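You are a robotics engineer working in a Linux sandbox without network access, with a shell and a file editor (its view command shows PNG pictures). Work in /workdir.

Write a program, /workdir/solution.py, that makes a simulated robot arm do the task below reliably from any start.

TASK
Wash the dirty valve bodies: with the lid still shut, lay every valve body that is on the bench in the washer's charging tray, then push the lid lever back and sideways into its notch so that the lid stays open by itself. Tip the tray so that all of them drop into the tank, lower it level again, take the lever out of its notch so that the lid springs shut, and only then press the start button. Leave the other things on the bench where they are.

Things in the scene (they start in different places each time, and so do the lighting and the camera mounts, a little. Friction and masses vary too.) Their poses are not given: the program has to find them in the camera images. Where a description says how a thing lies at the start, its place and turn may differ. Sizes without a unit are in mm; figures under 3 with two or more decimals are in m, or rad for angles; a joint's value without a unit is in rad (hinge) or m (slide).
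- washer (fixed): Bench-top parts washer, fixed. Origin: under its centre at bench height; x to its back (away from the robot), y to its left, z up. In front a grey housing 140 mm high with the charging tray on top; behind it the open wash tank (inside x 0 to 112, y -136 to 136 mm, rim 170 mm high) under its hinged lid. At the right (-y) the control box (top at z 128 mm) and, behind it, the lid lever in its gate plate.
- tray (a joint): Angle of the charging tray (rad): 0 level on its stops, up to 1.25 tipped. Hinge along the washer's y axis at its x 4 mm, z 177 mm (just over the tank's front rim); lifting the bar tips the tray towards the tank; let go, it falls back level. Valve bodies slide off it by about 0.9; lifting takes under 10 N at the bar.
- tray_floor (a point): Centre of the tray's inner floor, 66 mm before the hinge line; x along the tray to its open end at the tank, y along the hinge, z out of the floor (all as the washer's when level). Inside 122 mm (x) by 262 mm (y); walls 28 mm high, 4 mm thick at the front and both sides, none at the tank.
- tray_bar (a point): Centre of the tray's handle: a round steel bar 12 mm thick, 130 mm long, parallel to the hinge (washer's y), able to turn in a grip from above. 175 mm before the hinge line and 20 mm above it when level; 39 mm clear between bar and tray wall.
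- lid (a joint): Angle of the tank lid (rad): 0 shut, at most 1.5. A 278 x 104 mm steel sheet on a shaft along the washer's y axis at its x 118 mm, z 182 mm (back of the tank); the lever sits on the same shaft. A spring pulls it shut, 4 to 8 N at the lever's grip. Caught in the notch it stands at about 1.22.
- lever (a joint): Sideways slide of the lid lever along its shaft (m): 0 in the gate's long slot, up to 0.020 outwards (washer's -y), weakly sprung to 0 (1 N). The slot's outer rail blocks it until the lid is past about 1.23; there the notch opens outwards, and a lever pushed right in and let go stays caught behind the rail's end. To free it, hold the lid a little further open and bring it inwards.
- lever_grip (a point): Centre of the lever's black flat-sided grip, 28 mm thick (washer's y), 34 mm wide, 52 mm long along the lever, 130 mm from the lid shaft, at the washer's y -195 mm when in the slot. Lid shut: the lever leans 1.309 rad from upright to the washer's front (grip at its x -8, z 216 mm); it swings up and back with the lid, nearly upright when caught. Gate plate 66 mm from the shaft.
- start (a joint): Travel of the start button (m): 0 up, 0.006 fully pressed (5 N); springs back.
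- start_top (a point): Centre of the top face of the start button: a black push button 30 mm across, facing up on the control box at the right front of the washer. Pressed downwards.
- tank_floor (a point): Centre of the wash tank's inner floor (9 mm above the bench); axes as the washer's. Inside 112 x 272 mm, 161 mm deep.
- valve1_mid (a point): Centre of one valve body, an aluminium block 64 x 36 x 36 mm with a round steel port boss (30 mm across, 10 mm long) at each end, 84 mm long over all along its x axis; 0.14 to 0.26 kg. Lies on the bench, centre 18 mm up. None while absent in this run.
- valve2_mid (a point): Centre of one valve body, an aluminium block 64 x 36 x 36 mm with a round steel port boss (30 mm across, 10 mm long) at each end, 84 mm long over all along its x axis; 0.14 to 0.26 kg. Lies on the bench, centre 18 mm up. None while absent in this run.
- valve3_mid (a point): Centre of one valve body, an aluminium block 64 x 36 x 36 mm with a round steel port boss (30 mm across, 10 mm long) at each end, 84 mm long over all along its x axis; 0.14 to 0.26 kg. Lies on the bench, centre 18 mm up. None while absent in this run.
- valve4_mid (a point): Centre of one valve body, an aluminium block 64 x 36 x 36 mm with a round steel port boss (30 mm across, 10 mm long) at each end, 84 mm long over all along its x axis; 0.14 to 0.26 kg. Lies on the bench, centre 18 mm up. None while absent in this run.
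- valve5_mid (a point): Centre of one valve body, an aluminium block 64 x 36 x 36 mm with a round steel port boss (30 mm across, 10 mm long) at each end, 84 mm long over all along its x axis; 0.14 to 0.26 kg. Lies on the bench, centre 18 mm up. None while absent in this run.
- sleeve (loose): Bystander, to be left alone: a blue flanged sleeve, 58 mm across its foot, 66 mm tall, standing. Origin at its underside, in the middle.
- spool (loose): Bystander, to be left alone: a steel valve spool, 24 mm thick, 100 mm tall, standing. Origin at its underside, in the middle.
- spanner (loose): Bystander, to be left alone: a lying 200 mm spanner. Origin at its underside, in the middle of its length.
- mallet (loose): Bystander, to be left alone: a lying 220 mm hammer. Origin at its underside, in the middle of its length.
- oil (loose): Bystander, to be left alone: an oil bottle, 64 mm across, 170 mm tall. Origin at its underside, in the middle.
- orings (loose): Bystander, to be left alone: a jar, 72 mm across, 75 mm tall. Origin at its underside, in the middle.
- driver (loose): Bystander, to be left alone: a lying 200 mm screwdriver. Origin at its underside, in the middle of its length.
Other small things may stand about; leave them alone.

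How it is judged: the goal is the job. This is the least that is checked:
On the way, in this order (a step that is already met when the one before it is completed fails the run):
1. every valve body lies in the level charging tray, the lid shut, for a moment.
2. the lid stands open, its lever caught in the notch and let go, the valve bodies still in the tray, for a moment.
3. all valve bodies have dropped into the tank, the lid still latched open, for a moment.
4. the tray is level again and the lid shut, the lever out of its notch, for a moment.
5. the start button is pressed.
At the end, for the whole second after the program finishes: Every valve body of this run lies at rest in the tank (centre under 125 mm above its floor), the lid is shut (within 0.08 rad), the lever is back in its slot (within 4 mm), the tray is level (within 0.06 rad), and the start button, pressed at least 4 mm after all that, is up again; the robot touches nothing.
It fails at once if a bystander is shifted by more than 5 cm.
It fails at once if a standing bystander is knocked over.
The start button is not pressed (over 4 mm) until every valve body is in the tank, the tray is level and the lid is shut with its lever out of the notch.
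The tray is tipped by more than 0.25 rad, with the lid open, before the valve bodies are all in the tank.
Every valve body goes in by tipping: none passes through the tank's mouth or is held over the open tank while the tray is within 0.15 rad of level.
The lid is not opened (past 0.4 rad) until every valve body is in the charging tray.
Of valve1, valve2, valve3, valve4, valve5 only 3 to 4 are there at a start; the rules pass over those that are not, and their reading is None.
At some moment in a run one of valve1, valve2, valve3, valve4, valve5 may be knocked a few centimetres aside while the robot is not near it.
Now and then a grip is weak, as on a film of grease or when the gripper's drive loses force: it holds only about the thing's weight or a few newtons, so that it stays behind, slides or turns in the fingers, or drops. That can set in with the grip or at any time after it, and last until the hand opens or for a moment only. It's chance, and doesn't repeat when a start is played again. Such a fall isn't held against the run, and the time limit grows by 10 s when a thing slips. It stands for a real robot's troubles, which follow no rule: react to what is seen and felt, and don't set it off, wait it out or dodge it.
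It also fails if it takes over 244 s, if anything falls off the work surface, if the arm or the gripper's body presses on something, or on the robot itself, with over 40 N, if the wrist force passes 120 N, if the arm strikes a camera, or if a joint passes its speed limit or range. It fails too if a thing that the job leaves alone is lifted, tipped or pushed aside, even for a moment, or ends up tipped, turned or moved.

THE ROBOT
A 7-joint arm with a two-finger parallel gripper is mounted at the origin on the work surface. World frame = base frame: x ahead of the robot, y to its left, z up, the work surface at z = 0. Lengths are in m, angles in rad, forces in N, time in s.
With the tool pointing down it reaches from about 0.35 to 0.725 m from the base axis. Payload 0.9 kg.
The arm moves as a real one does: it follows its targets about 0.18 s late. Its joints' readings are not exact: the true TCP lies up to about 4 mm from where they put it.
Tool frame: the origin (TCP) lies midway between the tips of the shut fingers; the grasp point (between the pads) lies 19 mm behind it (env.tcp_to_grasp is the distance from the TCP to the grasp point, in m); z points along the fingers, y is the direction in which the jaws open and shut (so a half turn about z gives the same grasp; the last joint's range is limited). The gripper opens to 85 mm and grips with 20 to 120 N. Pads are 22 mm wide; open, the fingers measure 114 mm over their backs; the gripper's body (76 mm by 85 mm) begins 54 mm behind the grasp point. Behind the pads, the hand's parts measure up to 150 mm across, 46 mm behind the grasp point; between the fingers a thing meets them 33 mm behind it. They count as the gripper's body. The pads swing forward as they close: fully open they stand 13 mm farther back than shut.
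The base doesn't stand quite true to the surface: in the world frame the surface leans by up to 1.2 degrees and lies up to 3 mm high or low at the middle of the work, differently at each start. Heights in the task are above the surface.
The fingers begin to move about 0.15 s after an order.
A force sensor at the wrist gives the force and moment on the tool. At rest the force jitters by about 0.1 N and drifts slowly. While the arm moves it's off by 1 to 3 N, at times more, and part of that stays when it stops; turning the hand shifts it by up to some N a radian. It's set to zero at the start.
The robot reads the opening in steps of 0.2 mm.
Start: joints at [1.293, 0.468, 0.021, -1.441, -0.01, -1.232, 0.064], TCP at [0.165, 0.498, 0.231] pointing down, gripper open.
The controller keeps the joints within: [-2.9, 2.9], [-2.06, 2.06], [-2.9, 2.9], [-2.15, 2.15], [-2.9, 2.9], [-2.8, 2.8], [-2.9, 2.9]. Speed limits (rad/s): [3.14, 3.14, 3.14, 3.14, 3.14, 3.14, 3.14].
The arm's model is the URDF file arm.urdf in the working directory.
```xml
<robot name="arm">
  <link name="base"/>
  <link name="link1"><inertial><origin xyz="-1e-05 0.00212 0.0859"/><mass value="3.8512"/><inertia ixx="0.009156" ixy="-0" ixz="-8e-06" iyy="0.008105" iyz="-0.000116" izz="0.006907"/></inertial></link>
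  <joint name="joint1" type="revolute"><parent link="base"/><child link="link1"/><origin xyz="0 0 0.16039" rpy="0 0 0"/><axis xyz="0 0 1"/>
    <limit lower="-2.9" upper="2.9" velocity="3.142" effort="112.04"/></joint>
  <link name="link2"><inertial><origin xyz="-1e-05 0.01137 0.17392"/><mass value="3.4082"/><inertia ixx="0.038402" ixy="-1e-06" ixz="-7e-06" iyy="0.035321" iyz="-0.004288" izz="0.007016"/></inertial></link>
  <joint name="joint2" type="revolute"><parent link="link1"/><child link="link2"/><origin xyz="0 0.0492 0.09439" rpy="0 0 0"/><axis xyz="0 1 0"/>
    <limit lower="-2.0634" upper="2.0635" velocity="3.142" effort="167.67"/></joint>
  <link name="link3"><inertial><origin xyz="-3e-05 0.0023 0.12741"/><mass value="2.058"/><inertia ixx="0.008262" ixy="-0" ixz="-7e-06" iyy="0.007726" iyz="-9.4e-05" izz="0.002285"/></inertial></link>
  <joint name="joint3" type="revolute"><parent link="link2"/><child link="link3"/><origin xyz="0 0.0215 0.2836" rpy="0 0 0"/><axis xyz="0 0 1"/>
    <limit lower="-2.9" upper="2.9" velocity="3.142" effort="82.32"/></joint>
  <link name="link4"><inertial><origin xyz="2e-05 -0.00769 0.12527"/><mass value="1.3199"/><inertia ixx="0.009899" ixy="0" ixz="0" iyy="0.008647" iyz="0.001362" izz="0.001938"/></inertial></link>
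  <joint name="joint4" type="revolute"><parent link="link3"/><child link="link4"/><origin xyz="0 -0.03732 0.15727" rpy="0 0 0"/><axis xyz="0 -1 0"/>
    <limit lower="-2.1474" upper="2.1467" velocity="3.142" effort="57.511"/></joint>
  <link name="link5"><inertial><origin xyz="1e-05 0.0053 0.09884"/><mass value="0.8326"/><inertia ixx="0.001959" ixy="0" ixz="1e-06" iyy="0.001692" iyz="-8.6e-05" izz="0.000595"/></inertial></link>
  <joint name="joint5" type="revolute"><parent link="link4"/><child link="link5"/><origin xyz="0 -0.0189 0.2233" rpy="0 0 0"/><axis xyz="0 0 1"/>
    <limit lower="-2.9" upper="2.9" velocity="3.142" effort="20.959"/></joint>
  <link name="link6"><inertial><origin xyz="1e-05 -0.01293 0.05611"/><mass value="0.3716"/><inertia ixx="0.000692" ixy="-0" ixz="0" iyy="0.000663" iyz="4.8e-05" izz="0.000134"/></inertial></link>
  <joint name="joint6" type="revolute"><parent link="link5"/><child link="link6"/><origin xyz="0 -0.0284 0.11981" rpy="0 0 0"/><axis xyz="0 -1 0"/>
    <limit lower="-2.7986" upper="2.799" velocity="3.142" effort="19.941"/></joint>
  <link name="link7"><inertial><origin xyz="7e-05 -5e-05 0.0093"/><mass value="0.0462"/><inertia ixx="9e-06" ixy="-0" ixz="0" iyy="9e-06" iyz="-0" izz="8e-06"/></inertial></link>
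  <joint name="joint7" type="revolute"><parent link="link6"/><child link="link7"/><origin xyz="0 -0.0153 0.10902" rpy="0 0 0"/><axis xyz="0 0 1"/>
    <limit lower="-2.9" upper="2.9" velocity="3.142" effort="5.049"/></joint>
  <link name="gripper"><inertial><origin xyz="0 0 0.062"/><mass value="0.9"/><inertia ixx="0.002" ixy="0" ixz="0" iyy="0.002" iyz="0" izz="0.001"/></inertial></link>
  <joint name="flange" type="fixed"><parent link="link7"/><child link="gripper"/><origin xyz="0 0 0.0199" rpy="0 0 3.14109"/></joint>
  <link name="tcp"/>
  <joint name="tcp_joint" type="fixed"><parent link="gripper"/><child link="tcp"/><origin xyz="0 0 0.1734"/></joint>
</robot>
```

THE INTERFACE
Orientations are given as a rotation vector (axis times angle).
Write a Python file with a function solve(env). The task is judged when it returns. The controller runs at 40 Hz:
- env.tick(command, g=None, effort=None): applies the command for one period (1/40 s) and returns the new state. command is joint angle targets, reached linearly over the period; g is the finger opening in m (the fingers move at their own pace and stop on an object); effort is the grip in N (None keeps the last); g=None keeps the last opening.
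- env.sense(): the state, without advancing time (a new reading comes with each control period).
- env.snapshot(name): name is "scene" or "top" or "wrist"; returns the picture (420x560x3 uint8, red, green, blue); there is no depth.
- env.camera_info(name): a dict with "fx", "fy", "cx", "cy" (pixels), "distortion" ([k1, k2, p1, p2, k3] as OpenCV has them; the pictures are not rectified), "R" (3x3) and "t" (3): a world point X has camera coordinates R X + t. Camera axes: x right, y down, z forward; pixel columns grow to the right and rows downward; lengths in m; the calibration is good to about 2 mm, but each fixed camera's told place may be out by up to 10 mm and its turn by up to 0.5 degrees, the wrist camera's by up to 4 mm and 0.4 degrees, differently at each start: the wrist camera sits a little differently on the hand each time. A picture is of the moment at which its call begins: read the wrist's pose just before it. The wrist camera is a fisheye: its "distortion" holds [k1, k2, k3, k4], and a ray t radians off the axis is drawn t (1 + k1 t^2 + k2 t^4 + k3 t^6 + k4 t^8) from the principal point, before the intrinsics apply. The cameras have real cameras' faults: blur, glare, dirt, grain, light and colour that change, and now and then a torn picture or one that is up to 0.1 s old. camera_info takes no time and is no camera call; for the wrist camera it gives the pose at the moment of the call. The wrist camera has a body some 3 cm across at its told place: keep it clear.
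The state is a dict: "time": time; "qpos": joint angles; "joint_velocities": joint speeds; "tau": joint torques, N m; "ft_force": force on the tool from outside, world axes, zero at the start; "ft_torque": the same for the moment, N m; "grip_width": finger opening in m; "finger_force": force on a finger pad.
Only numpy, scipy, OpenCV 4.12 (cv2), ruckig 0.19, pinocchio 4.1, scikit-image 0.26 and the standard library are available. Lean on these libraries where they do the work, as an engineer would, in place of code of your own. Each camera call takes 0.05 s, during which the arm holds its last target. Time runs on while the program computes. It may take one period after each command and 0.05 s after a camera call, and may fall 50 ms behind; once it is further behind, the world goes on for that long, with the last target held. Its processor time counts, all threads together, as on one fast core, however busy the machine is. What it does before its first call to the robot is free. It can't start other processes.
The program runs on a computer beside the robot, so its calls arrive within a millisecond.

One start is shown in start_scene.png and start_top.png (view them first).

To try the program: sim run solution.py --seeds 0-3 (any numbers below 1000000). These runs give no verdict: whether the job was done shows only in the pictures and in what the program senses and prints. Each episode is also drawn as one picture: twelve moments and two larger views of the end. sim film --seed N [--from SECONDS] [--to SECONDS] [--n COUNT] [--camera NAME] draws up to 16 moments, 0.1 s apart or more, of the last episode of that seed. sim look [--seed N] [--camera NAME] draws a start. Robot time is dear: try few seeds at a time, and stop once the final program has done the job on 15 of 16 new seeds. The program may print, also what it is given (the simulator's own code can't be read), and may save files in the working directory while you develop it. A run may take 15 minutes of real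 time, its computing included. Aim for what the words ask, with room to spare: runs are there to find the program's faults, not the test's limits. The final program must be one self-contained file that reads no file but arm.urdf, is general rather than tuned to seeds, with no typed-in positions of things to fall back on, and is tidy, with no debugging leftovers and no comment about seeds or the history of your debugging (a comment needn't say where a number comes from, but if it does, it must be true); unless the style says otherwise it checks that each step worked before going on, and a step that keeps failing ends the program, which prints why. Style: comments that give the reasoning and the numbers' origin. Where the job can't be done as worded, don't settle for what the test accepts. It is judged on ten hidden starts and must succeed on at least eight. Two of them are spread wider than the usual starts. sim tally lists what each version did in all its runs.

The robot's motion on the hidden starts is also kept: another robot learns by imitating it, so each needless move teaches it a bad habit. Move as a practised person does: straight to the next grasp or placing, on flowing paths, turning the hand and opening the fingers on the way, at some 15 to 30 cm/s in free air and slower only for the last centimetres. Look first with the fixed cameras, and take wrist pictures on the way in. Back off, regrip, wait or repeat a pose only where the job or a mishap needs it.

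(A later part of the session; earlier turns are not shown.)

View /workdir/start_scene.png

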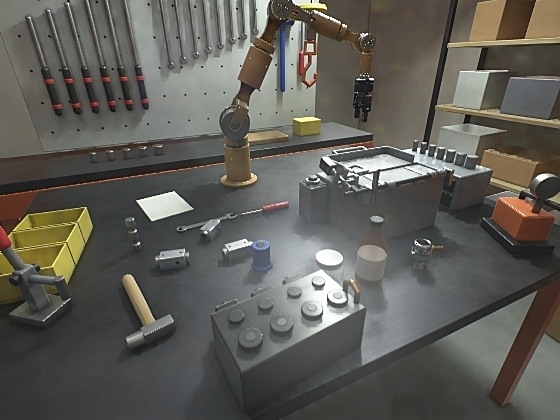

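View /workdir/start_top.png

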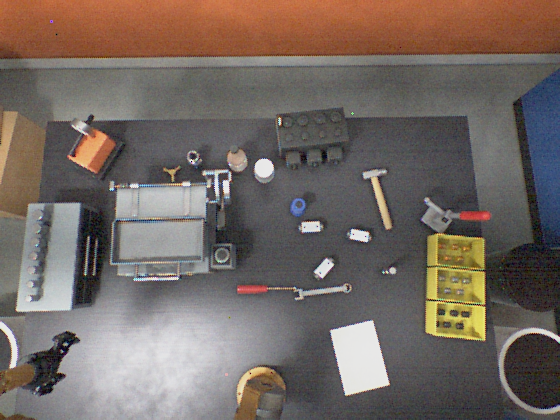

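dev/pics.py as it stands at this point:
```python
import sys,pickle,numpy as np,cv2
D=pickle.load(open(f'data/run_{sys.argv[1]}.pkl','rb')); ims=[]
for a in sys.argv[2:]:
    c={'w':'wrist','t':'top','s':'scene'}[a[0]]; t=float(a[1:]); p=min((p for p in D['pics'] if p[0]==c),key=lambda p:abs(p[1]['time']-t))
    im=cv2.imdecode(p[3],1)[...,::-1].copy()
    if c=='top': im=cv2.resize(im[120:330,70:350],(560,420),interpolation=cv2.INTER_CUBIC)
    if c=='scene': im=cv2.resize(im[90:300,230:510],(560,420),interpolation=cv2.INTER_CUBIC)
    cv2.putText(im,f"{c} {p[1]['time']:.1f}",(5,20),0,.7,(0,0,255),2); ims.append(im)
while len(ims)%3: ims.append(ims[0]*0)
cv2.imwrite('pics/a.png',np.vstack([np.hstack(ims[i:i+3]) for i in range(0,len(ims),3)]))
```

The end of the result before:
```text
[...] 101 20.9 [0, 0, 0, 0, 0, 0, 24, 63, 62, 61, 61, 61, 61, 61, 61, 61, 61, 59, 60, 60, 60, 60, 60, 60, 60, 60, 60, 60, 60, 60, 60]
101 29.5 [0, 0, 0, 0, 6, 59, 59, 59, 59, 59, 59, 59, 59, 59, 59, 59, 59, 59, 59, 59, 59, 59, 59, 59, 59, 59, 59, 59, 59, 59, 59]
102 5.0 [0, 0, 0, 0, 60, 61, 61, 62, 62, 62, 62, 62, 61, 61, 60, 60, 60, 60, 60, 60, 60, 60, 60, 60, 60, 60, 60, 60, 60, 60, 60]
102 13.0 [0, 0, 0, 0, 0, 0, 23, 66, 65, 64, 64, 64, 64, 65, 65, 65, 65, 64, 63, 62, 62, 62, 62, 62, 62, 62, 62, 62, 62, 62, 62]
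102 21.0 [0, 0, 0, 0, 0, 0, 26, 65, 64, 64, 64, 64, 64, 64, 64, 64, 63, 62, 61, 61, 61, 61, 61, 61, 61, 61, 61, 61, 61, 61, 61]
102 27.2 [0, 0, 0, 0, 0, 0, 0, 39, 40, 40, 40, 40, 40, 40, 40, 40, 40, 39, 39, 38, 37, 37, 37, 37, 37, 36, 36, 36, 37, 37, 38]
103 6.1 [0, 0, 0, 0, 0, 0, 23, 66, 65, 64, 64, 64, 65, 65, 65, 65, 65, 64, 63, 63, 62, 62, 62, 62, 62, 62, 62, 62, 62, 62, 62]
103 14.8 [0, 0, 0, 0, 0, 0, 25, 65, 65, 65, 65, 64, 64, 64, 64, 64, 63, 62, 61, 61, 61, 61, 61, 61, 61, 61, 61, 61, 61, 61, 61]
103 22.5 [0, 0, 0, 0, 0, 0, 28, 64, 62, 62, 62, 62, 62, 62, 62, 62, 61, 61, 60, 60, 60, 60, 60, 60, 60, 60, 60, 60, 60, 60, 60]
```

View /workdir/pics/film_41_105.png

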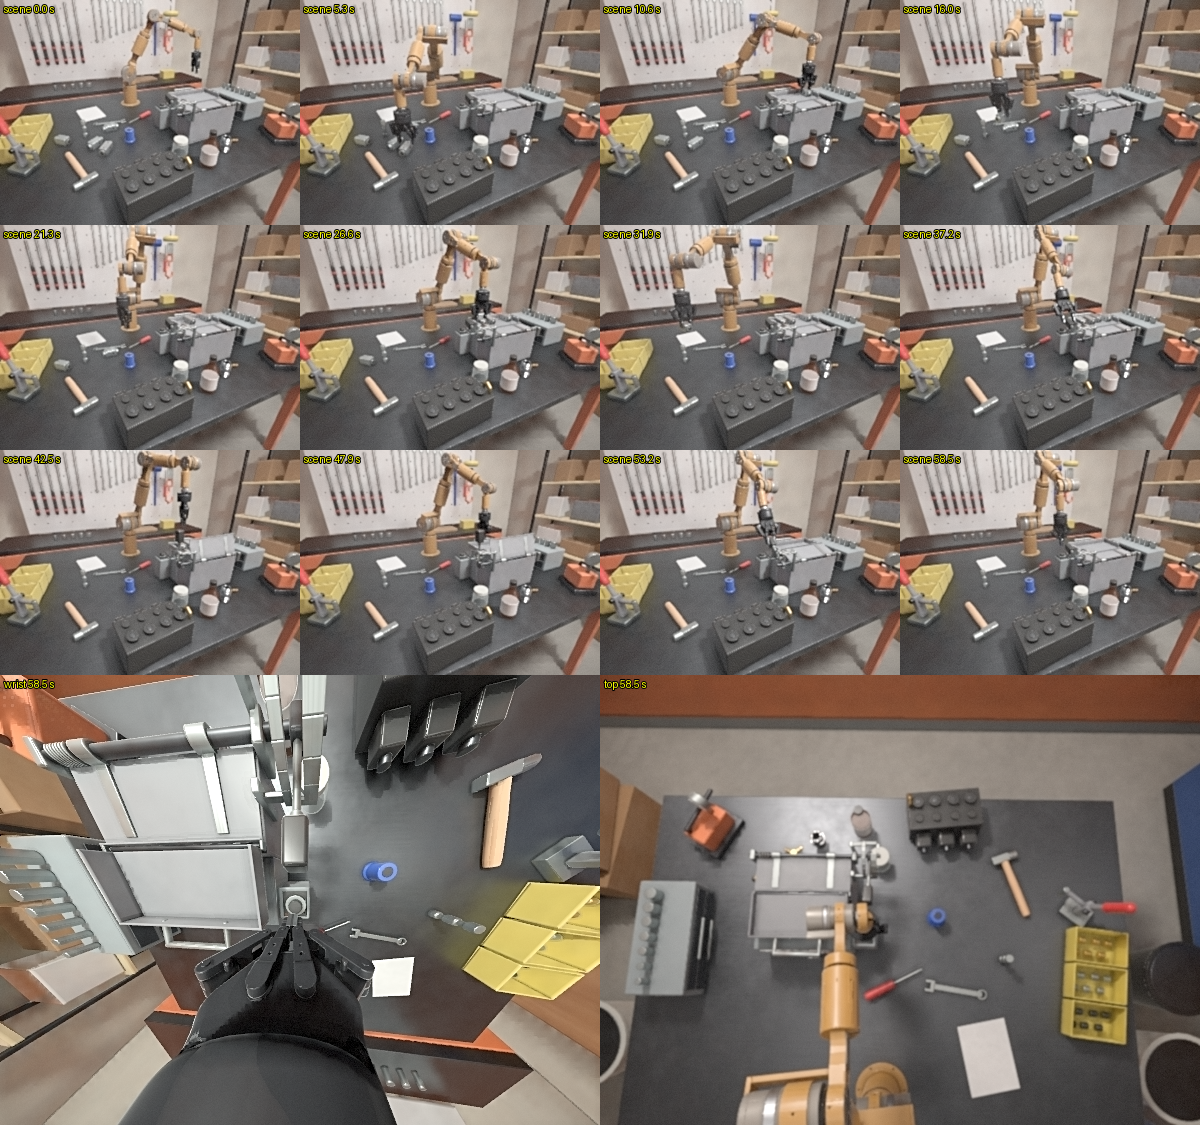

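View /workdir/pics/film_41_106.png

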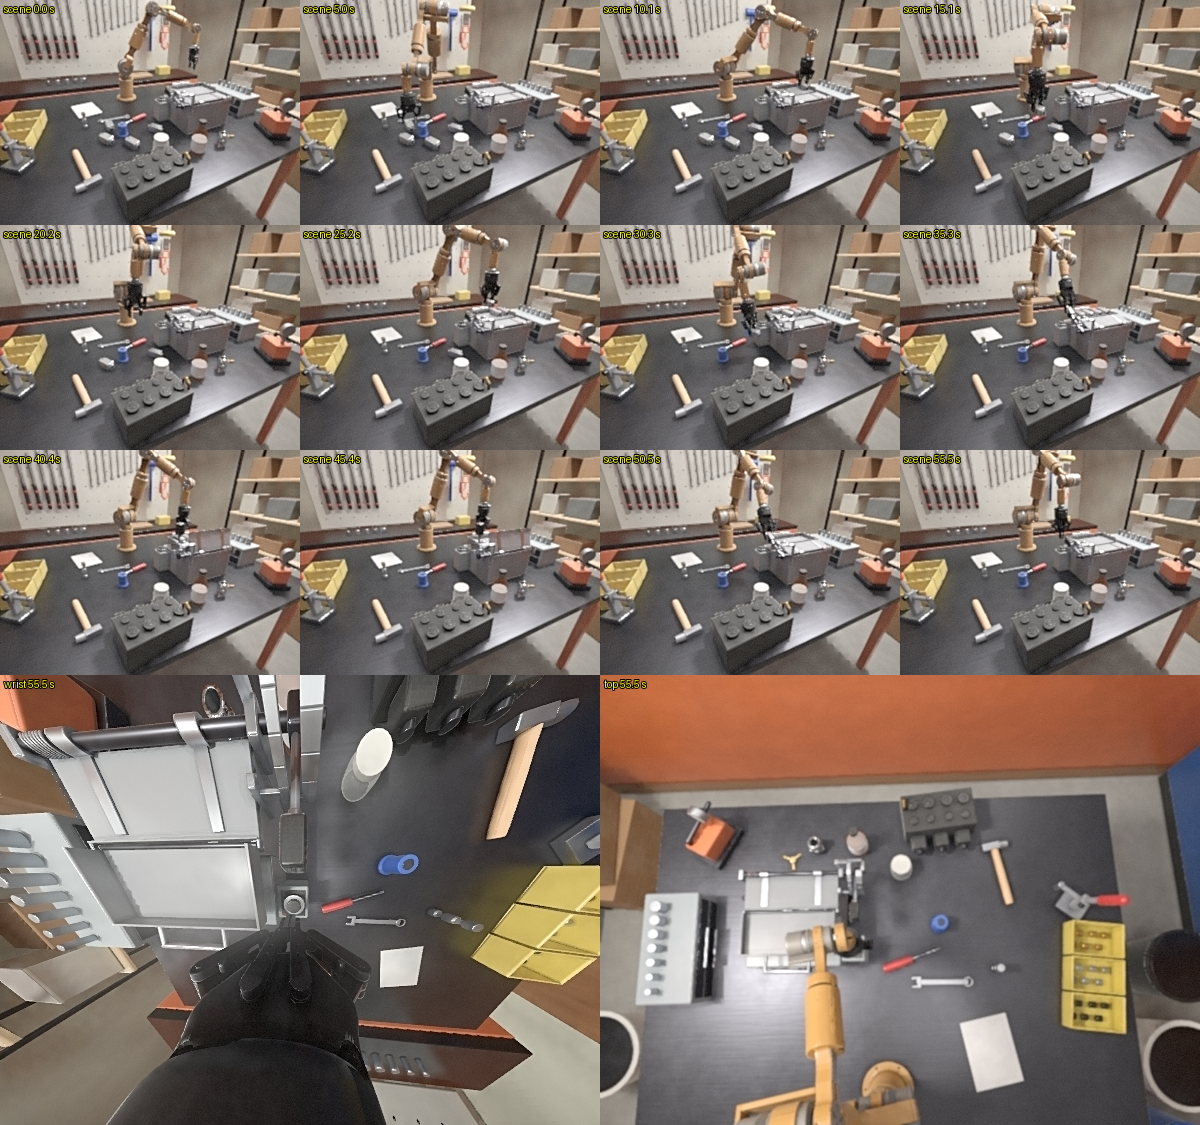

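```bash
cd /workdir && python - <<'E'
import pickle,numpy as np,sys
sys.path.insert(0,'.')
import pinocchio as pin
m=pin.buildModelFromUrdf('arm.urdf');d=m.createData();f=m.getFrameId('tcp')
D=pickle.load(open('data/run_107.pkl','rb'))
for c,g,r,cpu in D['log']:
    if 5.45<r['time']<7.3:
        pin.framesForwardKinematics(m,d,np.array(r['qpos']))
        print(f"{r['time']:.3f} g={g:.3f} w={r['grip_width']:.4f} ff={r['finger_force']:.0f}",np.round(r['ft_force'],1),np.round(r['ft_torque'],2),np.round(d.oMf[f].translation,4))
E
python dev/pics.py 107 w4.3 w4.8 w5.1 t0
```

View /workdir/pics/a.png

```text
5.458 g=0.000 w=0.0502 ff=0 [-1.4  0.3 -0.1] [ 0.01 -0.03 -0.05] [ 0.4817 -0.2097  0.0151]
5.483 g=0.000 w=0.0465 ff=0 [-1.2  0.5 -0.1] [ 0.   -0.02 -0.04] [ 0.4817 -0.2097  0.0149]
5.508 g=0.000 w=0.0428 ff=0 [-1.4 -0.   0.1] [-0.   -0.02 -0.04] [ 0.4817 -0.2097  0.0148]
5.533 g=0.000 w=0.0390 ff=0 [-1.5  0.   0. ] [-0.   -0.02 -0.05] [ 0.4817 -0.2097  0.0147]
5.558 g=0.000 w=0.0355 ff=26 [-4.7  5.5 32.2] [0.55 0.23 0.04] [ 0.4816 -0.2097  0.0146]
5.583 g=0.000 w=0.0347 ff=66 [-3.6  5.1 28. ] [ 0.98  0.48 -0.06] [ 0.482  -0.2099  0.0148]
5.608 g=0.000 w=0.0347 ff=65 [-4.4  4.8 24.7] [ 0.83  0.53 -0.04] [ 0.482  -0.2099  0.0148]
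5.633 g=0.000 w=0.0347 ff=65 [-5.9  4.8 23.2] [ 0.73  0.71 -0.04] [ 0.482  -0.2099  0.0148]
5.658 g=0.000 w=0.0347 ff=65 [-4.9  3.8 20.7] [ 0.66  0.57 -0.04] [ 0.4821 -0.21    0.0148]
5.683 g=0.000 w=0.0347 ff=65 [-4.9  3.6 21.8] [ 0.66  0.66 -0.04] [ 0.4821 -0.2101  0.0148]
5.708 g=0.000 w=0.0347 ff=65 [-5.   3.3 21. ] [ 0.62  0.68 -0.03] [ 0.4822 -0.2102  0.0148]
5.733 g=0.000 w=0.0347 ff=64 [-4.7  2.9 19.4] [ 0.55  0.61 -0.04] [ 0.4823 -0.2102  0.0148]
5.758 g=0.000 w=0.0347 ff=63 [-0.3  0.2  7.6] [ 0.02 -0.16 -0.03] [ 0.4824 -0.2103  0.0147]
5.783 g=0.000 w=0.0347 ff=64 [-1.8  0.8  7.8] [-0.    0.13 -0.04] [ 0.4824 -0.2103  0.0146]
5.808 g=0.000 w=0.0347 ff=64 [-0.4  0.3  7.1] [-0.15 -0.13 -0.02] [ 0.4824 -0.2103  0.0145]
5.833 g=0.000 w=0.0355 ff=28 [-1.1  0.2 -0.5] [-0.05 -0.07 -0.04] [ 0.4823 -0.2102  0.0144]
5.858 g=0.056 w=0.0357 ff=12 [-1.   0.4 -1.4] [-0.02 -0.08 -0.05] [ 0.4821 -0.2101  0.0145]
5.883 g=0.056 w=0.0359 ff=7 [-1.3  0.3 -1.1] [-0.04 -0.04 -0.05] [ 0.4819 -0.2099  0.0146]
5.908 g=0.056 w=0.0359 ff=7 [-0.9  0.5 -1.1] [-0.04 -0.06 -0.03] [ 0.4818 -0.2098  0.0147]
5.933 g=0.056 w=0.0359 ff=6 [-0.6  1.1  0.4] [ 0.05 -0.05 -0.05] [ 0.4818 -0.2098  0.0147]
5.958 g=0.056 w=0.0359 ff=6 [-0.8  0.9  0.2] [ 0.02 -0.02 -0.02] [ 0.4818 -0.2098  0.0146]
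5.983 g=0.056 w=0.0359 ff=6 [-0.9  1.   0.5] [ 0.03 -0.02 -0.05] [ 0.4818 -0.2098  0.0145]
6.008 g=0.056 w=0.0382 ff=0 [-0.9  0.7  0.2] [ 0.01 -0.02 -0.04] [ 0.4817 -0.2098  0.0144]
6.033 g=0.056 w=0.0417 ff=0 [-1.1  0.6  0.1] [-0.01 -0.02 -0.06] [ 0.4817 -0.2098  0.0144]
6.058 g=0.056 w=0.0454 ff=0 [-1.2  0.6  0.1] [ 0.   -0.01 -0.03] [ 0.4816 -0.2099  0.0143]
6.083 g=0.056 w=0.0492 ff=0 [-1.1  0.5  0.1] [-0.   -0.01 -0.06] [ 0.4816 -0.2099  0.0142]
6.108 g=0.056 w=0.0529 ff=0 [-1.3  0.5 -0. ] [ 0.01 -0.01 -0.05] [ 0.4815 -0.2099  0.0141]
6.133 g=0.056 w=0.0554 ff=0 [-1.   0.5  0.1] [-0.   -0.03 -0.04] [ 0.4814 -0.2099  0.014 ]
6.158 g=0.056 w=0.0560 ff=0 [-0.7  0.5 -0.3] [-0.   -0.02 -0.04] [ 0.4814 -0.2099  0.014 ]
6.183 g=0.056 w=0.0560 ff=0 [-1.3  0.4 -0. ] [ 0.   -0.02 -0.06] [ 0.4813 -0.2098  0.0139]
6.208 g=0.056 w=0.0560 ff=0 [-1.3  0.1 -0.1] [-0.   -0.01 -0.04] [ 0.4813 -0.2098  0.0138]
6.233 g=0.056 w=0.0560 ff=0 [-1.2  0.4  0.1] [ 0.01 -0.   -0.03] [ 0.4813 -0.2098  0.0137]
6.258 g=0.056 w=0.0560 ff=0 [-1.3  0.4  0.1] [ 0.01 -0.02 -0.03] [ 0.4814 -0.2098  0.0137]
6.283 g=0.056 w=0.0560 ff=0 [-1.7  0.5  0.1] [ 0.02 -0.02 -0.04] [ 0.4814 -0.2098  0.0137]
6.308 g=0.056 w=0.0560 ff=0 [-1.5  0.1  0.1] [-0.01 -0.02 -0.05] [ 0.4814 -0.2097  0.0138]
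6.333 g=0.056 w=0.0560 ff=0 [-1.7  0.3  0.2] [-0.02 -0.01 -0.05] [ 0.4814 -0.2097  0.0139]
6.358 g=0.000 w=0.0560 ff=0 [-1.6  0.4  0.4] [ 0.   -0.   -0.04] [ 0.4814 -0.2097  0.0139]
6.383 g=0.000 w=0.0560 ff=0 [-1.7  0.4  0.2] [ 0.   -0.01 -0.04] [ 0.4814 -0.2097  0.014 ]
6.408 g=0.000 w=0.0560 ff=0 [-1.8  0.2  0.2] [ 0.01 -0.02 -0.04] [ 0.4815 -0.2097  0.0141]
6.433 g=0.000 w=0.0560 ff=0 [-1.4  0.2  0.3] [ 0.   -0.03 -0.03] [ 0.4815 -0.2097  0.0142]
6.458 g=0.000 w=0.0560 ff=0 [-1.5  0.3  0.1] [-0.   -0.03 -0.04] [ 0.4815 -0.2096  0.0142]
6.483 g=0.000 w=0.0560 ff=0 [-1.3  0.1 -0.1] [ 0.01 -0.03 -0.04] [ 0.4815 -0.2096  0.0143]
6.508 g=0.000 w=0.0537 ff=0 [-1.5  0.2 -0.3] [ 0.02 -0.03 -0.04] [ 0.4816 -0.2096  0.0143]
6.533 g=0.000 w=0.0502 ff=0 [-1.4  0.4 -0.4] [ 0.01 -0.03 -0.06] [ 0.4816 -0.2096  0.0143]
6.558 g=0.000 w=0.0465 ff=0 [-1.5  0.2 -0.3] [ 0.   -0.03 -0.06] [ 0.4816 -0.2096  0.0143]
6.583 g=0.000 w=0.0428 ff=0 [-1.3  0.2 -0.2] [ 0.01 -0.04 -0.04] [ 0.4816 -0.2096  0.0144]
6.608 g=0.000 w=0.0390 ff=0 [-1.3  0.3 -0.1] [ 0.02 -0.03 -0.04] [ 0.4816 -0.2096  0.0144]
6.633 g=0.000 w=0.0355 ff=25 [-3.6  3.3 24.7] [ 0.27  0.27 -0.04] [ 0.4816 -0.2097  0.0145]
6.658 g=0.000 w=0.0349 ff=64 [0.3 2.3 8.2] [ 0.08 -0.32 -0.05] [ 0.4819 -0.2099  0.0147]
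6.683 g=0.000 w=0.0347 ff=62 [-0.4 -0.1 -1.9] [-0.07 -0.12 -0.05] [ 0.482  -0.2099  0.0148]
6.708 g=0.000 w=0.0347 ff=62 [-1.8  0.3  0.4] [-0.04  0.08 -0.04] [ 0.4819 -0.2097  0.0147]
6.733 g=0.000 w=0.0347 ff=63 [-1.7  0.8  3.6] [ 0.01  0.09 -0.06] [ 0.4819 -0.2097  0.0147]
6.758 g=0.000 w=0.0347 ff=63 [-2.2  1.   2.3] [ 0.06  0.17 -0.04] [ 0.4819 -0.2098  0.0147]
6.783 g=0.000 w=0.0347 ff=63 [-1.8  0.8  2.4] [ 0.02  0.09 -0.04] [ 0.4819 -0.2098  0.0147]
6.808 g=0.000 w=0.0347 ff=63 [-1.5  0.5  1.5] [ 0.    0.06 -0.06] [ 0.4819 -0.2098  0.0147]
6.833 g=0.000 w=0.0347 ff=62 [-1.5  0.1  0.1] [-0.05 -0.01 -0.04] [ 0.4819 -0.2098  0.0147]
6.858 g=0.000 w=0.0347 ff=62 [-1.2  0.3 -1.3] [-0.03 -0.02 -0.06] [ 0.4819 -0.2097  0.0147]
6.883 g=0.000 w=0.0347 ff=62 [-1.5  0.4 -2.1] [ 0.01 -0.   -0.04] [ 0.4818 -0.2097  0.0148]
6.908 g=0.000 w=0.0347 ff=62 [-0.9  0.4 -2.4] [-0.   -0.   -0.05] [ 0.4819 -0.2096  0.015 ]
6.933 g=0.000 w=0.0347 ff=62 [-0.6 -0.1 -2.9] [ 0.   -0.03 -0.04] [ 0.4819 -0.2096  0.0155]
6.958 g=0.000 w=0.0347 ff=62 [-1.  -0.4 -3.5] [-0.01 -0.05 -0.03] [ 0.4817 -0.2095  0.0162]
6.983 g=0.000 w=0.0347 ff=62 [-1.  -0.2 -3.1] [ 0.   -0.01 -0.04] [ 0.4813 -0.2094  0.0172]
7.008 g=0.000 w=0.0347 ff=62 [-2.1  0.7 -2.6] [-0.01 -0.01 -0.05] [ 0.4808 -0.2092  0.0186]
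7.033 g=0.000 w=0.0347 ff=62 [-1.4  0.7 -2.5] [ 0.01 -0.03 -0.07] [ 0.4803 -0.209   0.0203]
7.058 g=0.000 w=0.0347 ff=62 [-1.9  1.3 -2.5] [ 0.   -0.01 -0.05] [ 0.4797 -0.2088  0.0223]
7.083 g=0.000 w=0.0347 ff=62 [-1.8  1.6 -2.5] [ 0.    0.01 -0.04] [ 0.4792 -0.2087  0.0247]
7.108 g=0.000 w=0.0347 ff=62 [-1.4  2.7 -2.4] [ 0.01  0.   -0.06] [ 0.4789 -0.2086  0.0276]
7.133 g=0.000 w=0.0347 ff=62 [-0.6  1.1 -3.1] [ 0.03 -0.01 -0.06] [ 0.4789 -0.2087  0.031 ]
7.158 g=0.000 w=0.0347 ff=62 [-1.   1.6 -2.8] [ 0.   -0.03 -0.04] [ 0.4789 -0.2089  0.0347]
7.183 g=0.000 w=0.0347 ff=62 [-1.1  0.8 -2.7] [ 0.03 -0.04 -0.06] [ 0.4789 -0.2092  0.0388]
7.208 g=0.000 w=0.0347 ff=62 [-0.1  1.9 -2.1] [ 0.02 -0.07 -0.06] [ 0.4787 -0.2097  0.0431]
7.233 g=0.000 w=0.0347 ff=62 [ 0.1  2.1 -3.7] [ 0.02 -0.09 -0.05] [ 0.4782 -0.2103  0.0476]
7.258 g=0.000 w=0.0347 ff=62 [-1.   1.5 -2.1] [ 0.04 -0.08 -0.02] [ 0.4772 -0.211   0.0522]
7.283 g=0.000 w=0.0347 ff=62 [-2.5  1.2 -3. ] [ 0.04 -0.01 -0.04] [ 0.4759 -0.212   0.0571]
```

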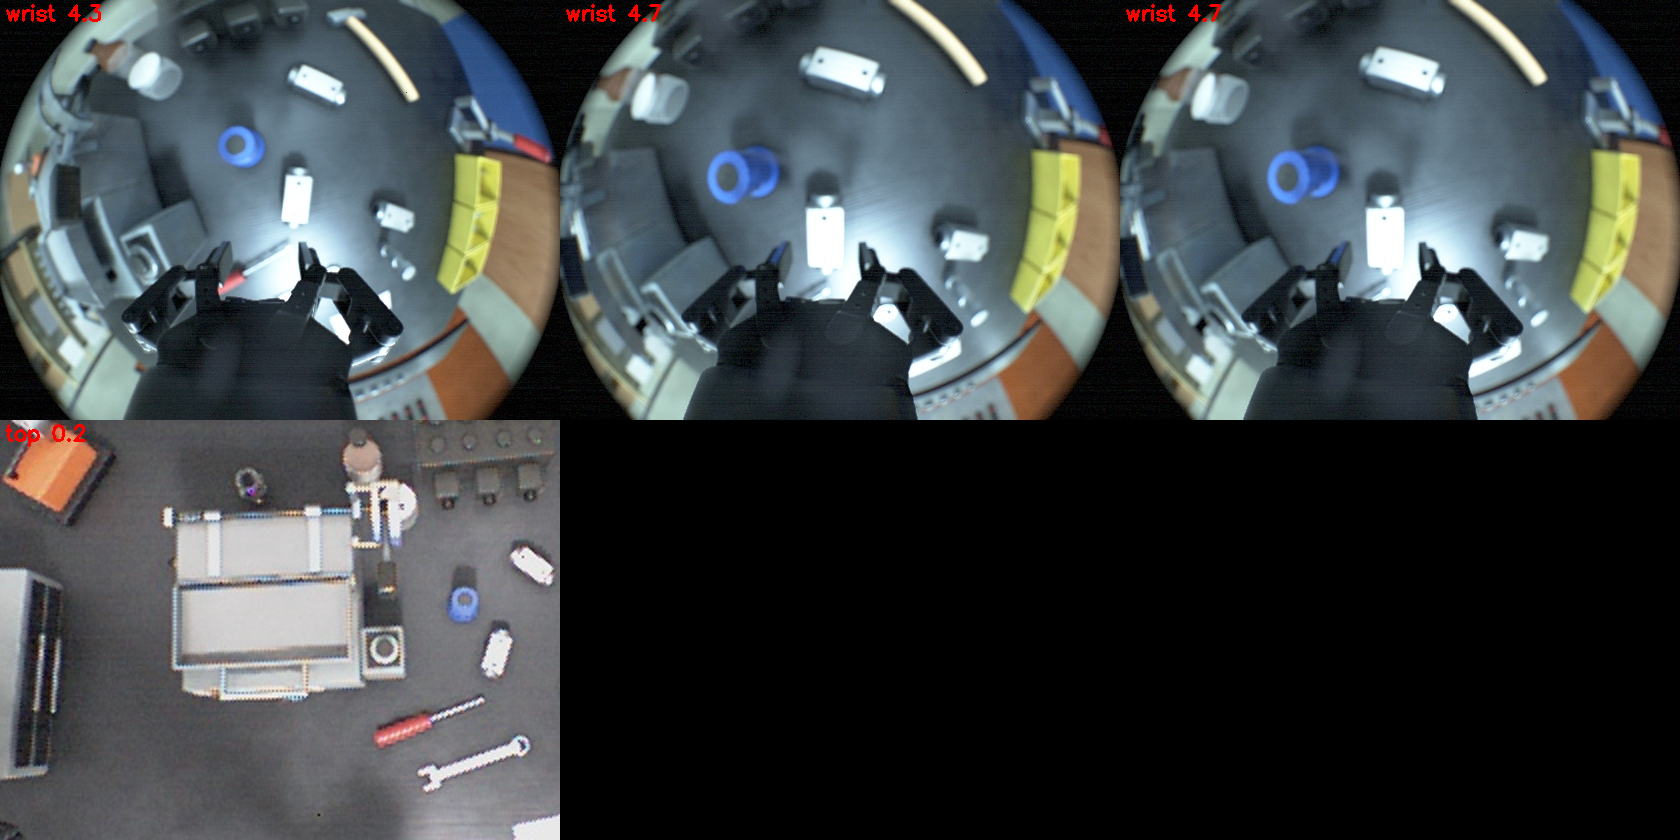

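```bash
cd /workdir && sim run solution.py --seeds 108-111
```

```text
seed 108: ran (56.47 s, 0.14 s of it while the program computed)
  peaks (forces smoothed over 0.04 s; joint_speed as a share of its limit): {'wrist_N': 26.76, 'joint_speed': 0.59}
  printed:
      10.0 s  valve 1 lies in the tray
      18.1 s  valve 2 lies in the tray
      25.6 s  valve 3 lies in the tray
      33.4 s  valve 4 lies in the tray
      38.7 s  the lever is caught in the notch
      45.8 s  the tray is empty and level
      51.5 s  the lever is out of the notch
      55.2 s  the start button has been pressed
seed 109: ran (59.34 s, 0.14 s of it while the program computed)
  peaks (forces smoothed over 0.04 s; joint_speed as a share of its limit): {'wrist_N': 30.7, 'joint_speed': 0.52}
  printed:
      10.2 s  valve 1 lies in the tray
      18.8 s  valve 2 lies in the tray
      28.1 s  valve 3 lies in the tray
      36.6 s  valve 4 lies in the tray
      41.7 s  the lever is caught in the notch
      48.9 s  the tray is empty and level
      54.5 s  the lever is out of the notch
      58.0 s  the start button has been pressed
seed 110: ran (58.28 s, 0.15 s of it while the program computed)
  peaks (forces smoothed over 0.04 s; joint_speed as a share of its limit): {'wrist_N': 28.58, 'joint_speed': 0.51}
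  printed:
       5.4 s  place_valve: the grip went slack before the valve was lifted
      10.1 s  valve 1 lies in the tray
      18.4 s  valve 2 lies in the tray
      26.6 s  valve 3 lies in the tray
      35.5 s  valve 4 lies in the tray
      40.7 s  the lever is caught in the notch
      47.8 s  the tray is empty and level
      53.5 s  the lever is out of the notch
      57.0 s  the start button has been pressed
seed 111: ran (56.19 s, 0.39 s of it while the program computed)
  peaks (forces smoothed over 0.04 s; joint_speed as a share of its limit): {'wrist_N': 24.11, 'joint_speed': 0.51}
  printed:
       9.5 s  valve 1 lies in the tray
      17.4 s  valve 2 lies in the tray
      26.2 s  valve 3 lies in the tray
      33.4 s  valve 4 lies in the tray
      38.5 s  the lever is caught in the notch
      45.7 s  the tray is empty and level
      51.3 s  the lever is out of the notch
      54.9 s  the start button has been pressed
seed 108 drawn, picture: /workdir/pics/film_46_108.png
seed 109 drawn, picture: /workdir/pics/film_46_109.png
seed 110 drawn, picture: /workdir/pics/film_46_110.png
seed 111 drawn, picture: /workdir/pics/film_46_111.png
4 run
```

```bash
cd /workdir && cat > dev/ends.py <<'E'
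import cv2,sys,glob,numpy as np
rows=[]
for s in sys.argv[1:]:
    im=cv2.imread(sorted(glob.glob(f'pics/film_*_{s}.png'))[-1])
    a=np.vstack([im[0:225,0:300],im[450:675,0:300]]); r=np.hstack([a,im[675:]]); cv2.putText(r,s,(310,60),0,1,(0,255,255),2); rows.append(r)
cv2.imwrite('pics/ends.png',np.vstack(rows))
E
python dev/ends.py 108 109 110 111; sim tally | tail -3
```

View /workdir/pics/ends.png

```text
version 13, dev/faulty.py: 1 runs, on seeds 13; peak wrist force 51 N, highest fall 72 mm, largest shift of a thing to be left alone 0 mm
version 14, dev/recorded.py: 5 runs, on seeds 100-103,107; peak wrist force 26 N, highest fall 86 mm, largest shift of a thing to be left alone 0 mm
version 15, solution.py as it stands: 8 runs, on seeds 104-111; peak wrist force 31 N, highest fall 88 mm, largest shift of a thing to be left alone 0 mm
```

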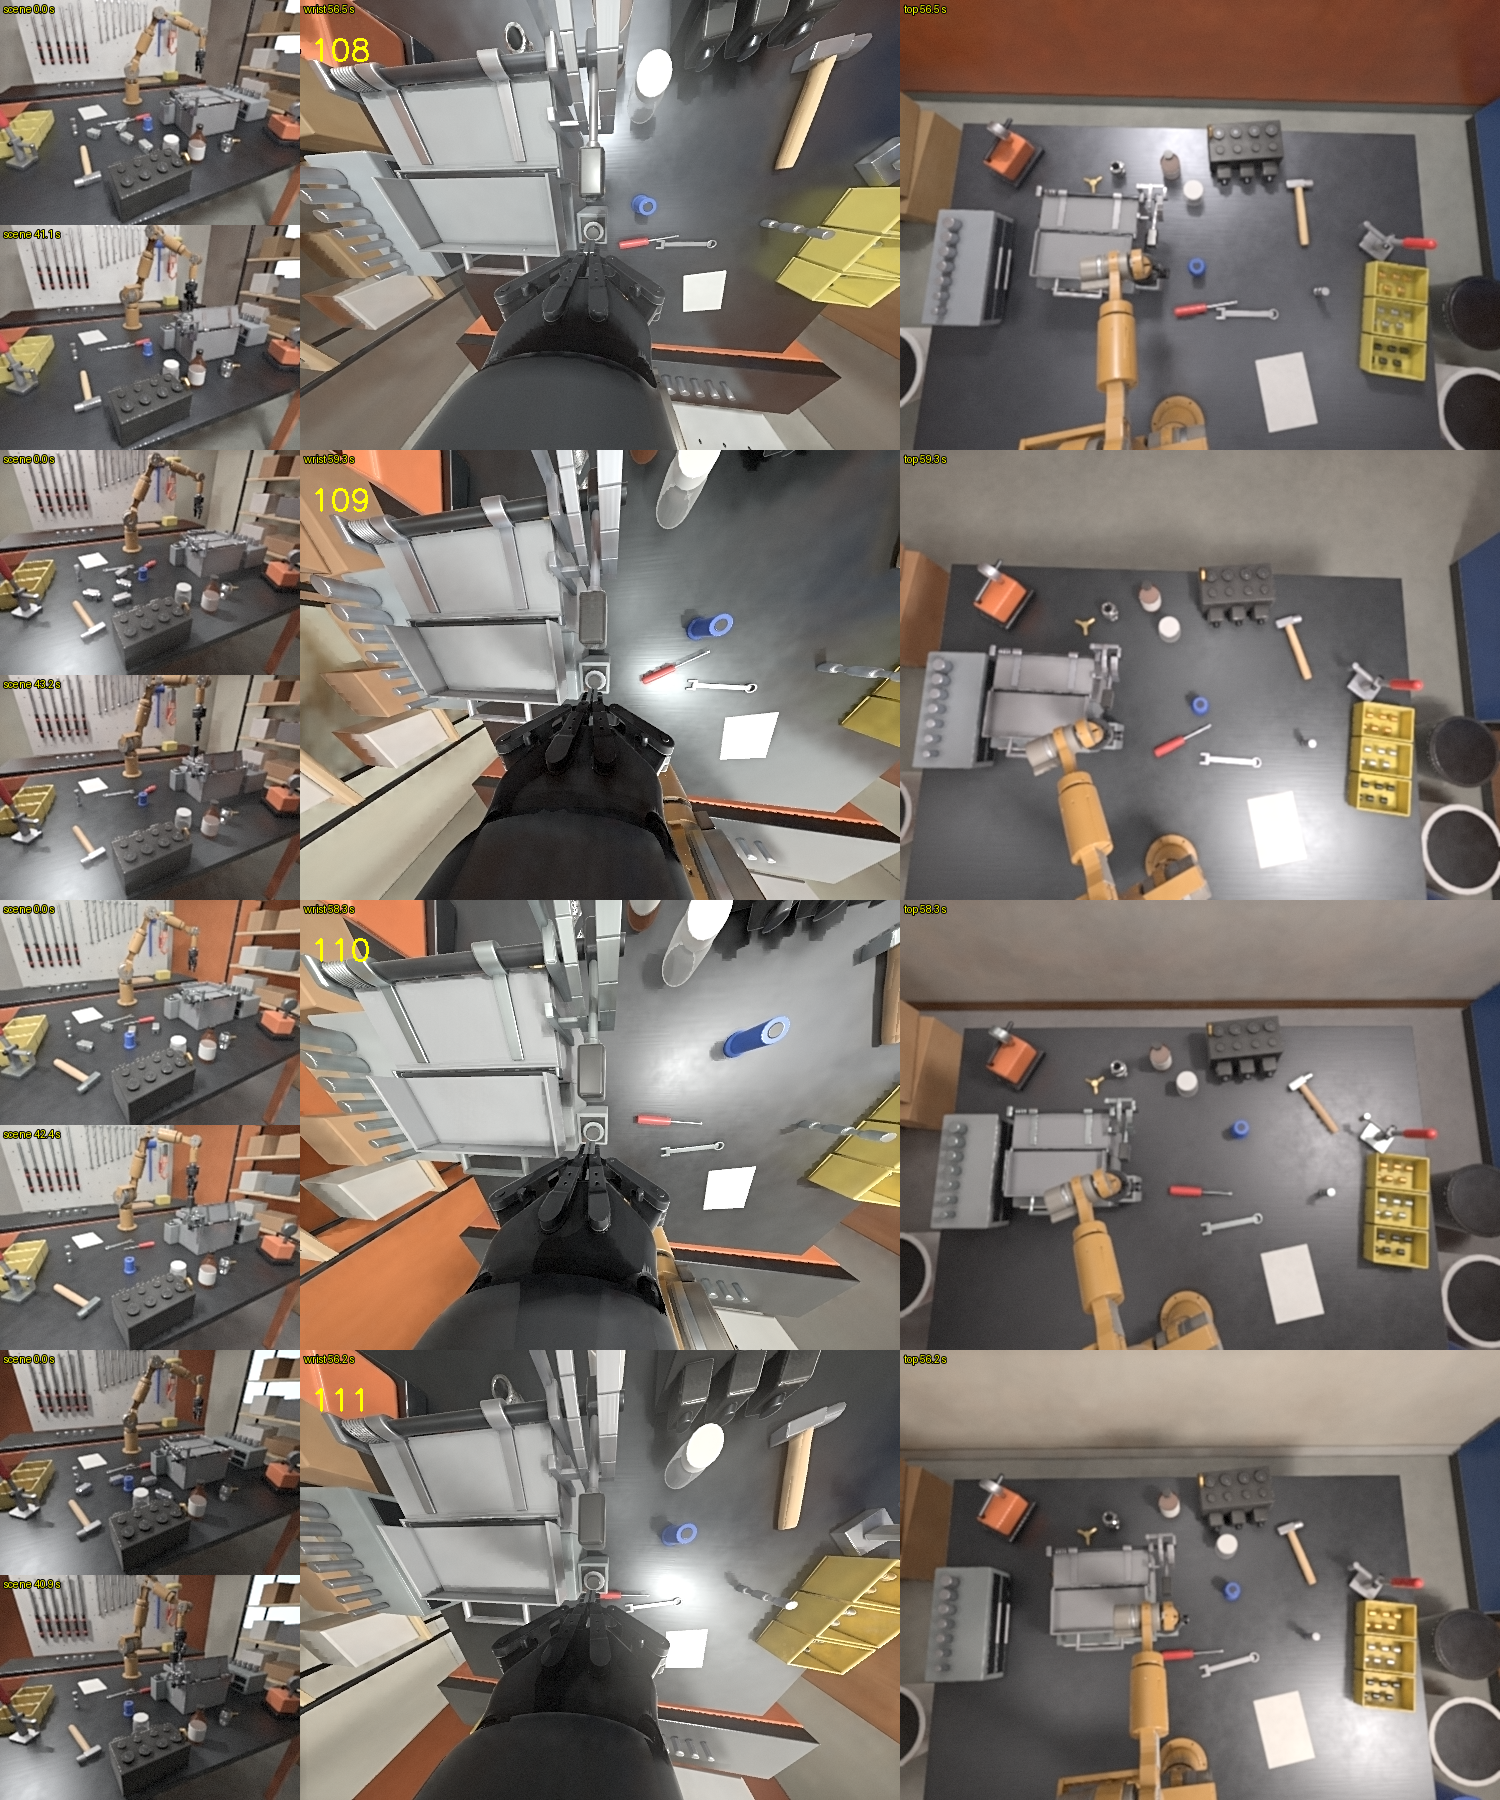

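```bash
cd /workdir && sim run solution.py --seeds 112-115; python dev/ends.py 112 113 114 115; sim tally | tail -2
```

View /workdir/pics/ends.png

```text
seed 112: ran (56.03 s, 0.13 s of it while the program computed)
  peaks (forces smoothed over 0.04 s; joint_speed as a share of its limit): {'wrist_N': 26.62, 'joint_speed': 0.53}
  printed:
      10.0 s  valve 1 lies in the tray
      18.2 s  valve 2 lies in the tray
      25.3 s  valve 3 lies in the tray
      33.2 s  valve 4 lies in the tray
      38.5 s  the lever is caught in the notch
      45.6 s  the tray is empty and level
      51.3 s  the lever is out of the notch
      54.7 s  the start button has been pressed
seed 113: ran (51.28 s, 0.13 s of it while the program computed)
  peaks (forces smoothed over 0.04 s; joint_speed as a share of its limit): {'wrist_N': 24.53, 'joint_speed': 0.63}
  printed:
      10.3 s  valve 1 lies in the tray
      19.6 s  valve 2 lies in the tray
      28.0 s  valve 3 lies in the tray
      33.7 s  the lever is caught in the notch
      40.8 s  the tray is empty and level
      46.5 s  the lever is out of the notch
      50.0 s  the start button has been pressed
seed 114: ran (57.96 s, 0.26 s of it while the program computed)
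  peaks (forces smoothed over 0.04 s; joint_speed as a share of its limit): {'wrist_N': 25.24, 'joint_speed': 0.54}
  printed:
      10.2 s  valve 1 lies in the tray
      17.9 s  valve 2 lies in the tray
      25.9 s  valve 3 lies in the tray
      35.1 s  valve 4 lies in the tray
      40.4 s  the lever is caught in the notch
      47.5 s  the tray is empty and level
      53.2 s  the lever is out of the notch
      56.7 s  the start button has been pressed
seed 115: ran (48.68 s, 0.16 s of it while the program computed)
  peaks (forces smoothed over 0.04 s; joint_speed as a share of its limit): {'wrist_N': 30.01, 'joint_speed': 0.53}
  printed:
      10.1 s  valve 1 lies in the tray
      17.7 s  valve 2 lies in the tray
      25.7 s  valve 3 lies in the tray
      31.2 s  the lever is caught in the notch
      38.3 s  the tray is empty and level
      43.9 s  the lever is out of the notch
      47.4 s  the start button has been pressed
seed 112 drawn, picture: /workdir/pics/film_50_112.png
seed 113 drawn, picture: /workdir/pics/film_50_113.png
seed 114 drawn, picture: /workdir/pics/film_50_114.png
seed 115 drawn, picture: /workdir/pics/film_50_115.png
4 run
version 14, dev/recorded.py: 5 runs, on seeds 100-103,107; peak wrist force 26 N, highest fall 86 mm, largest shift of a thing to be left alone 0 mm
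version 15, solution.py as it stands: 12 runs, on seeds 104-115; peak wrist force 31 N, highest fall 88 mm, largest shift of a thing to be left alone 0 mm
```

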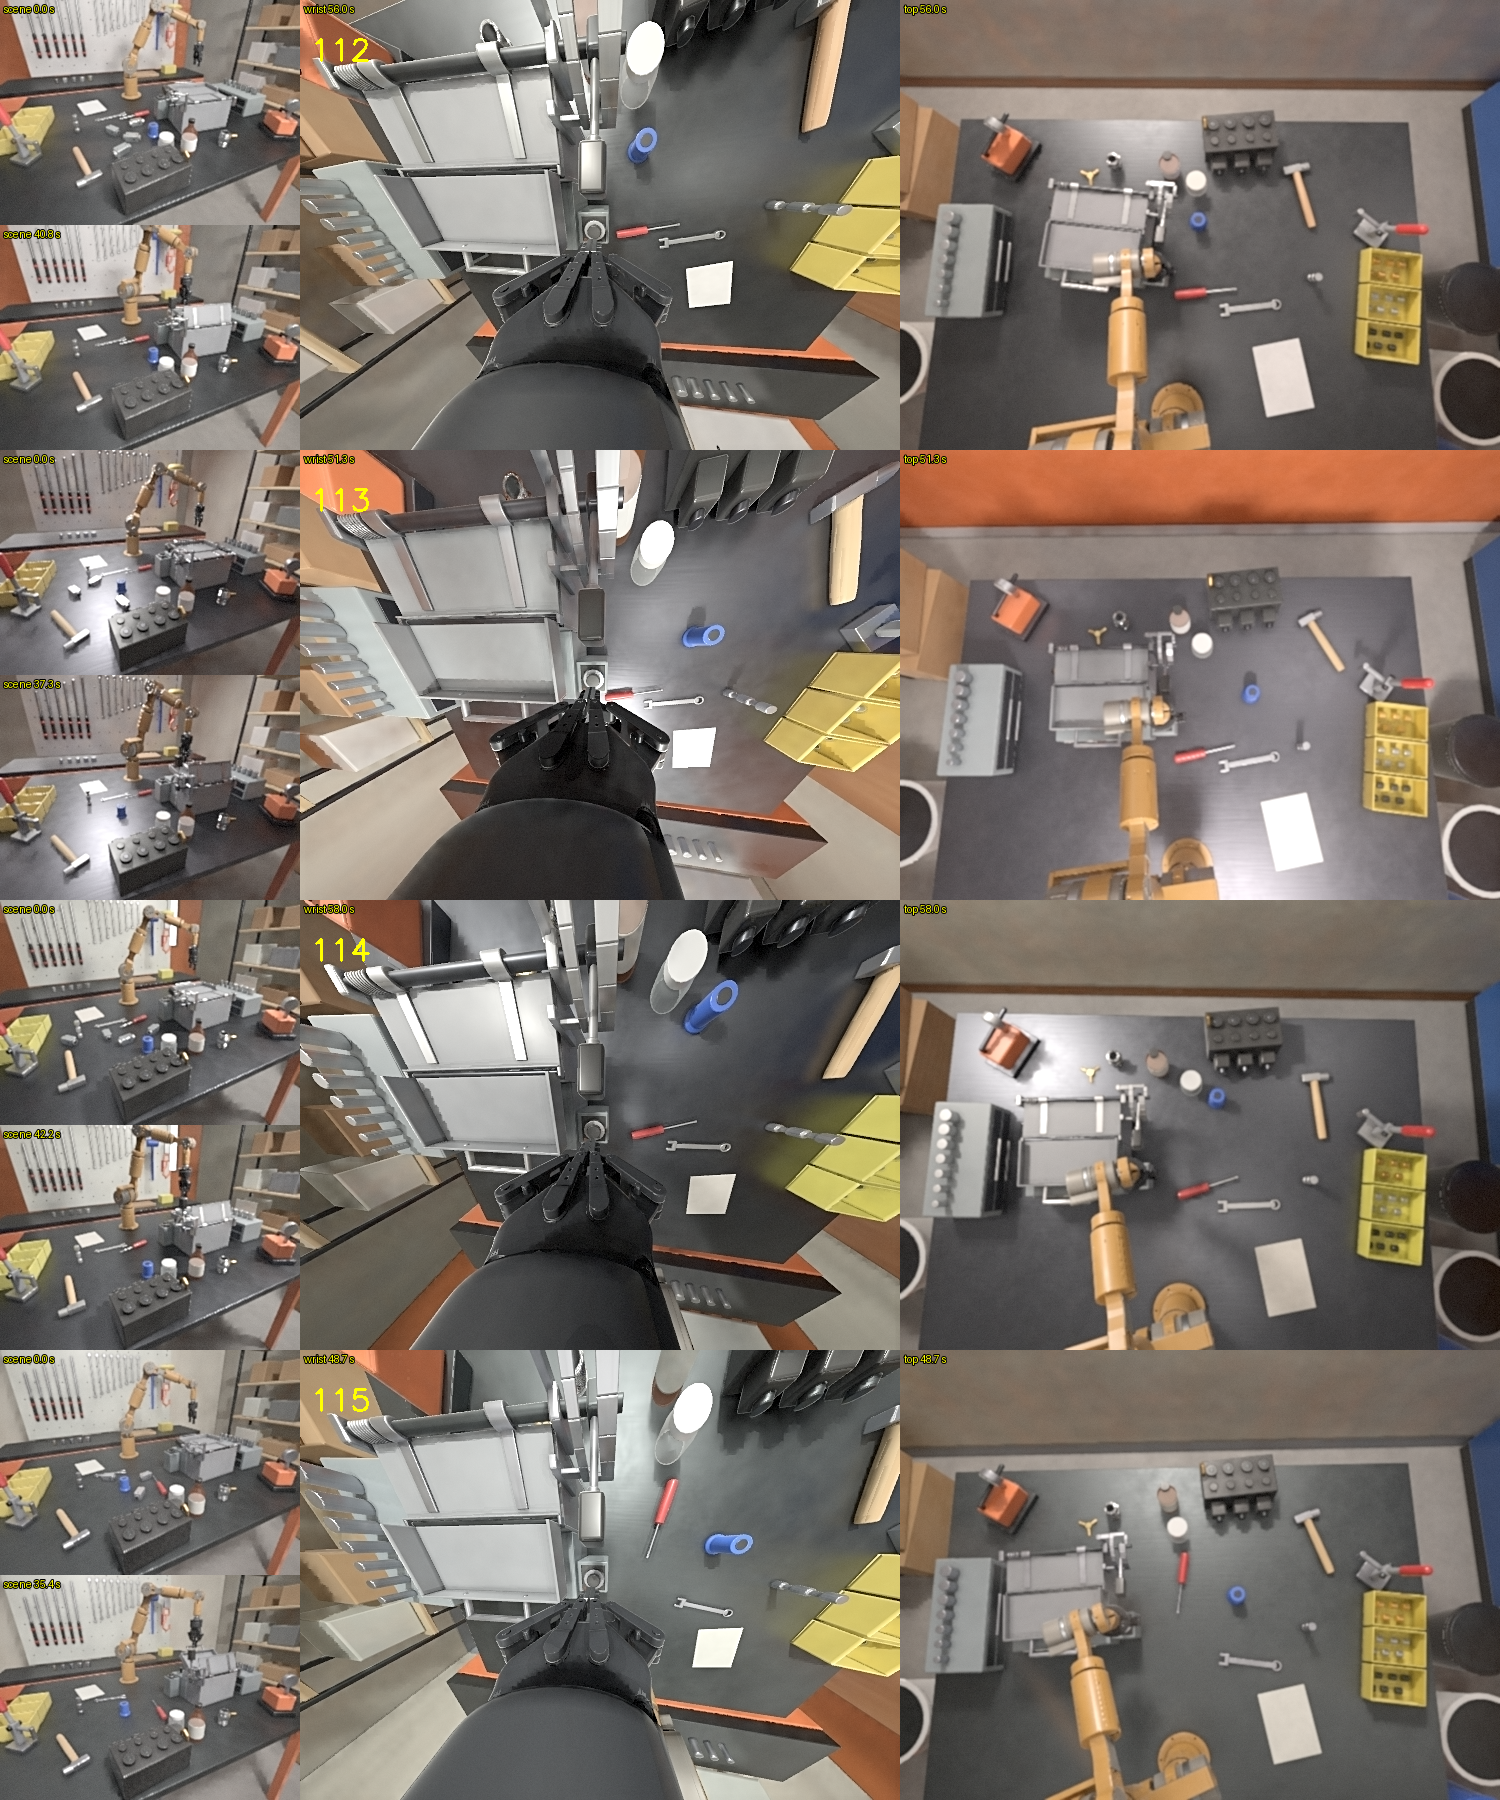

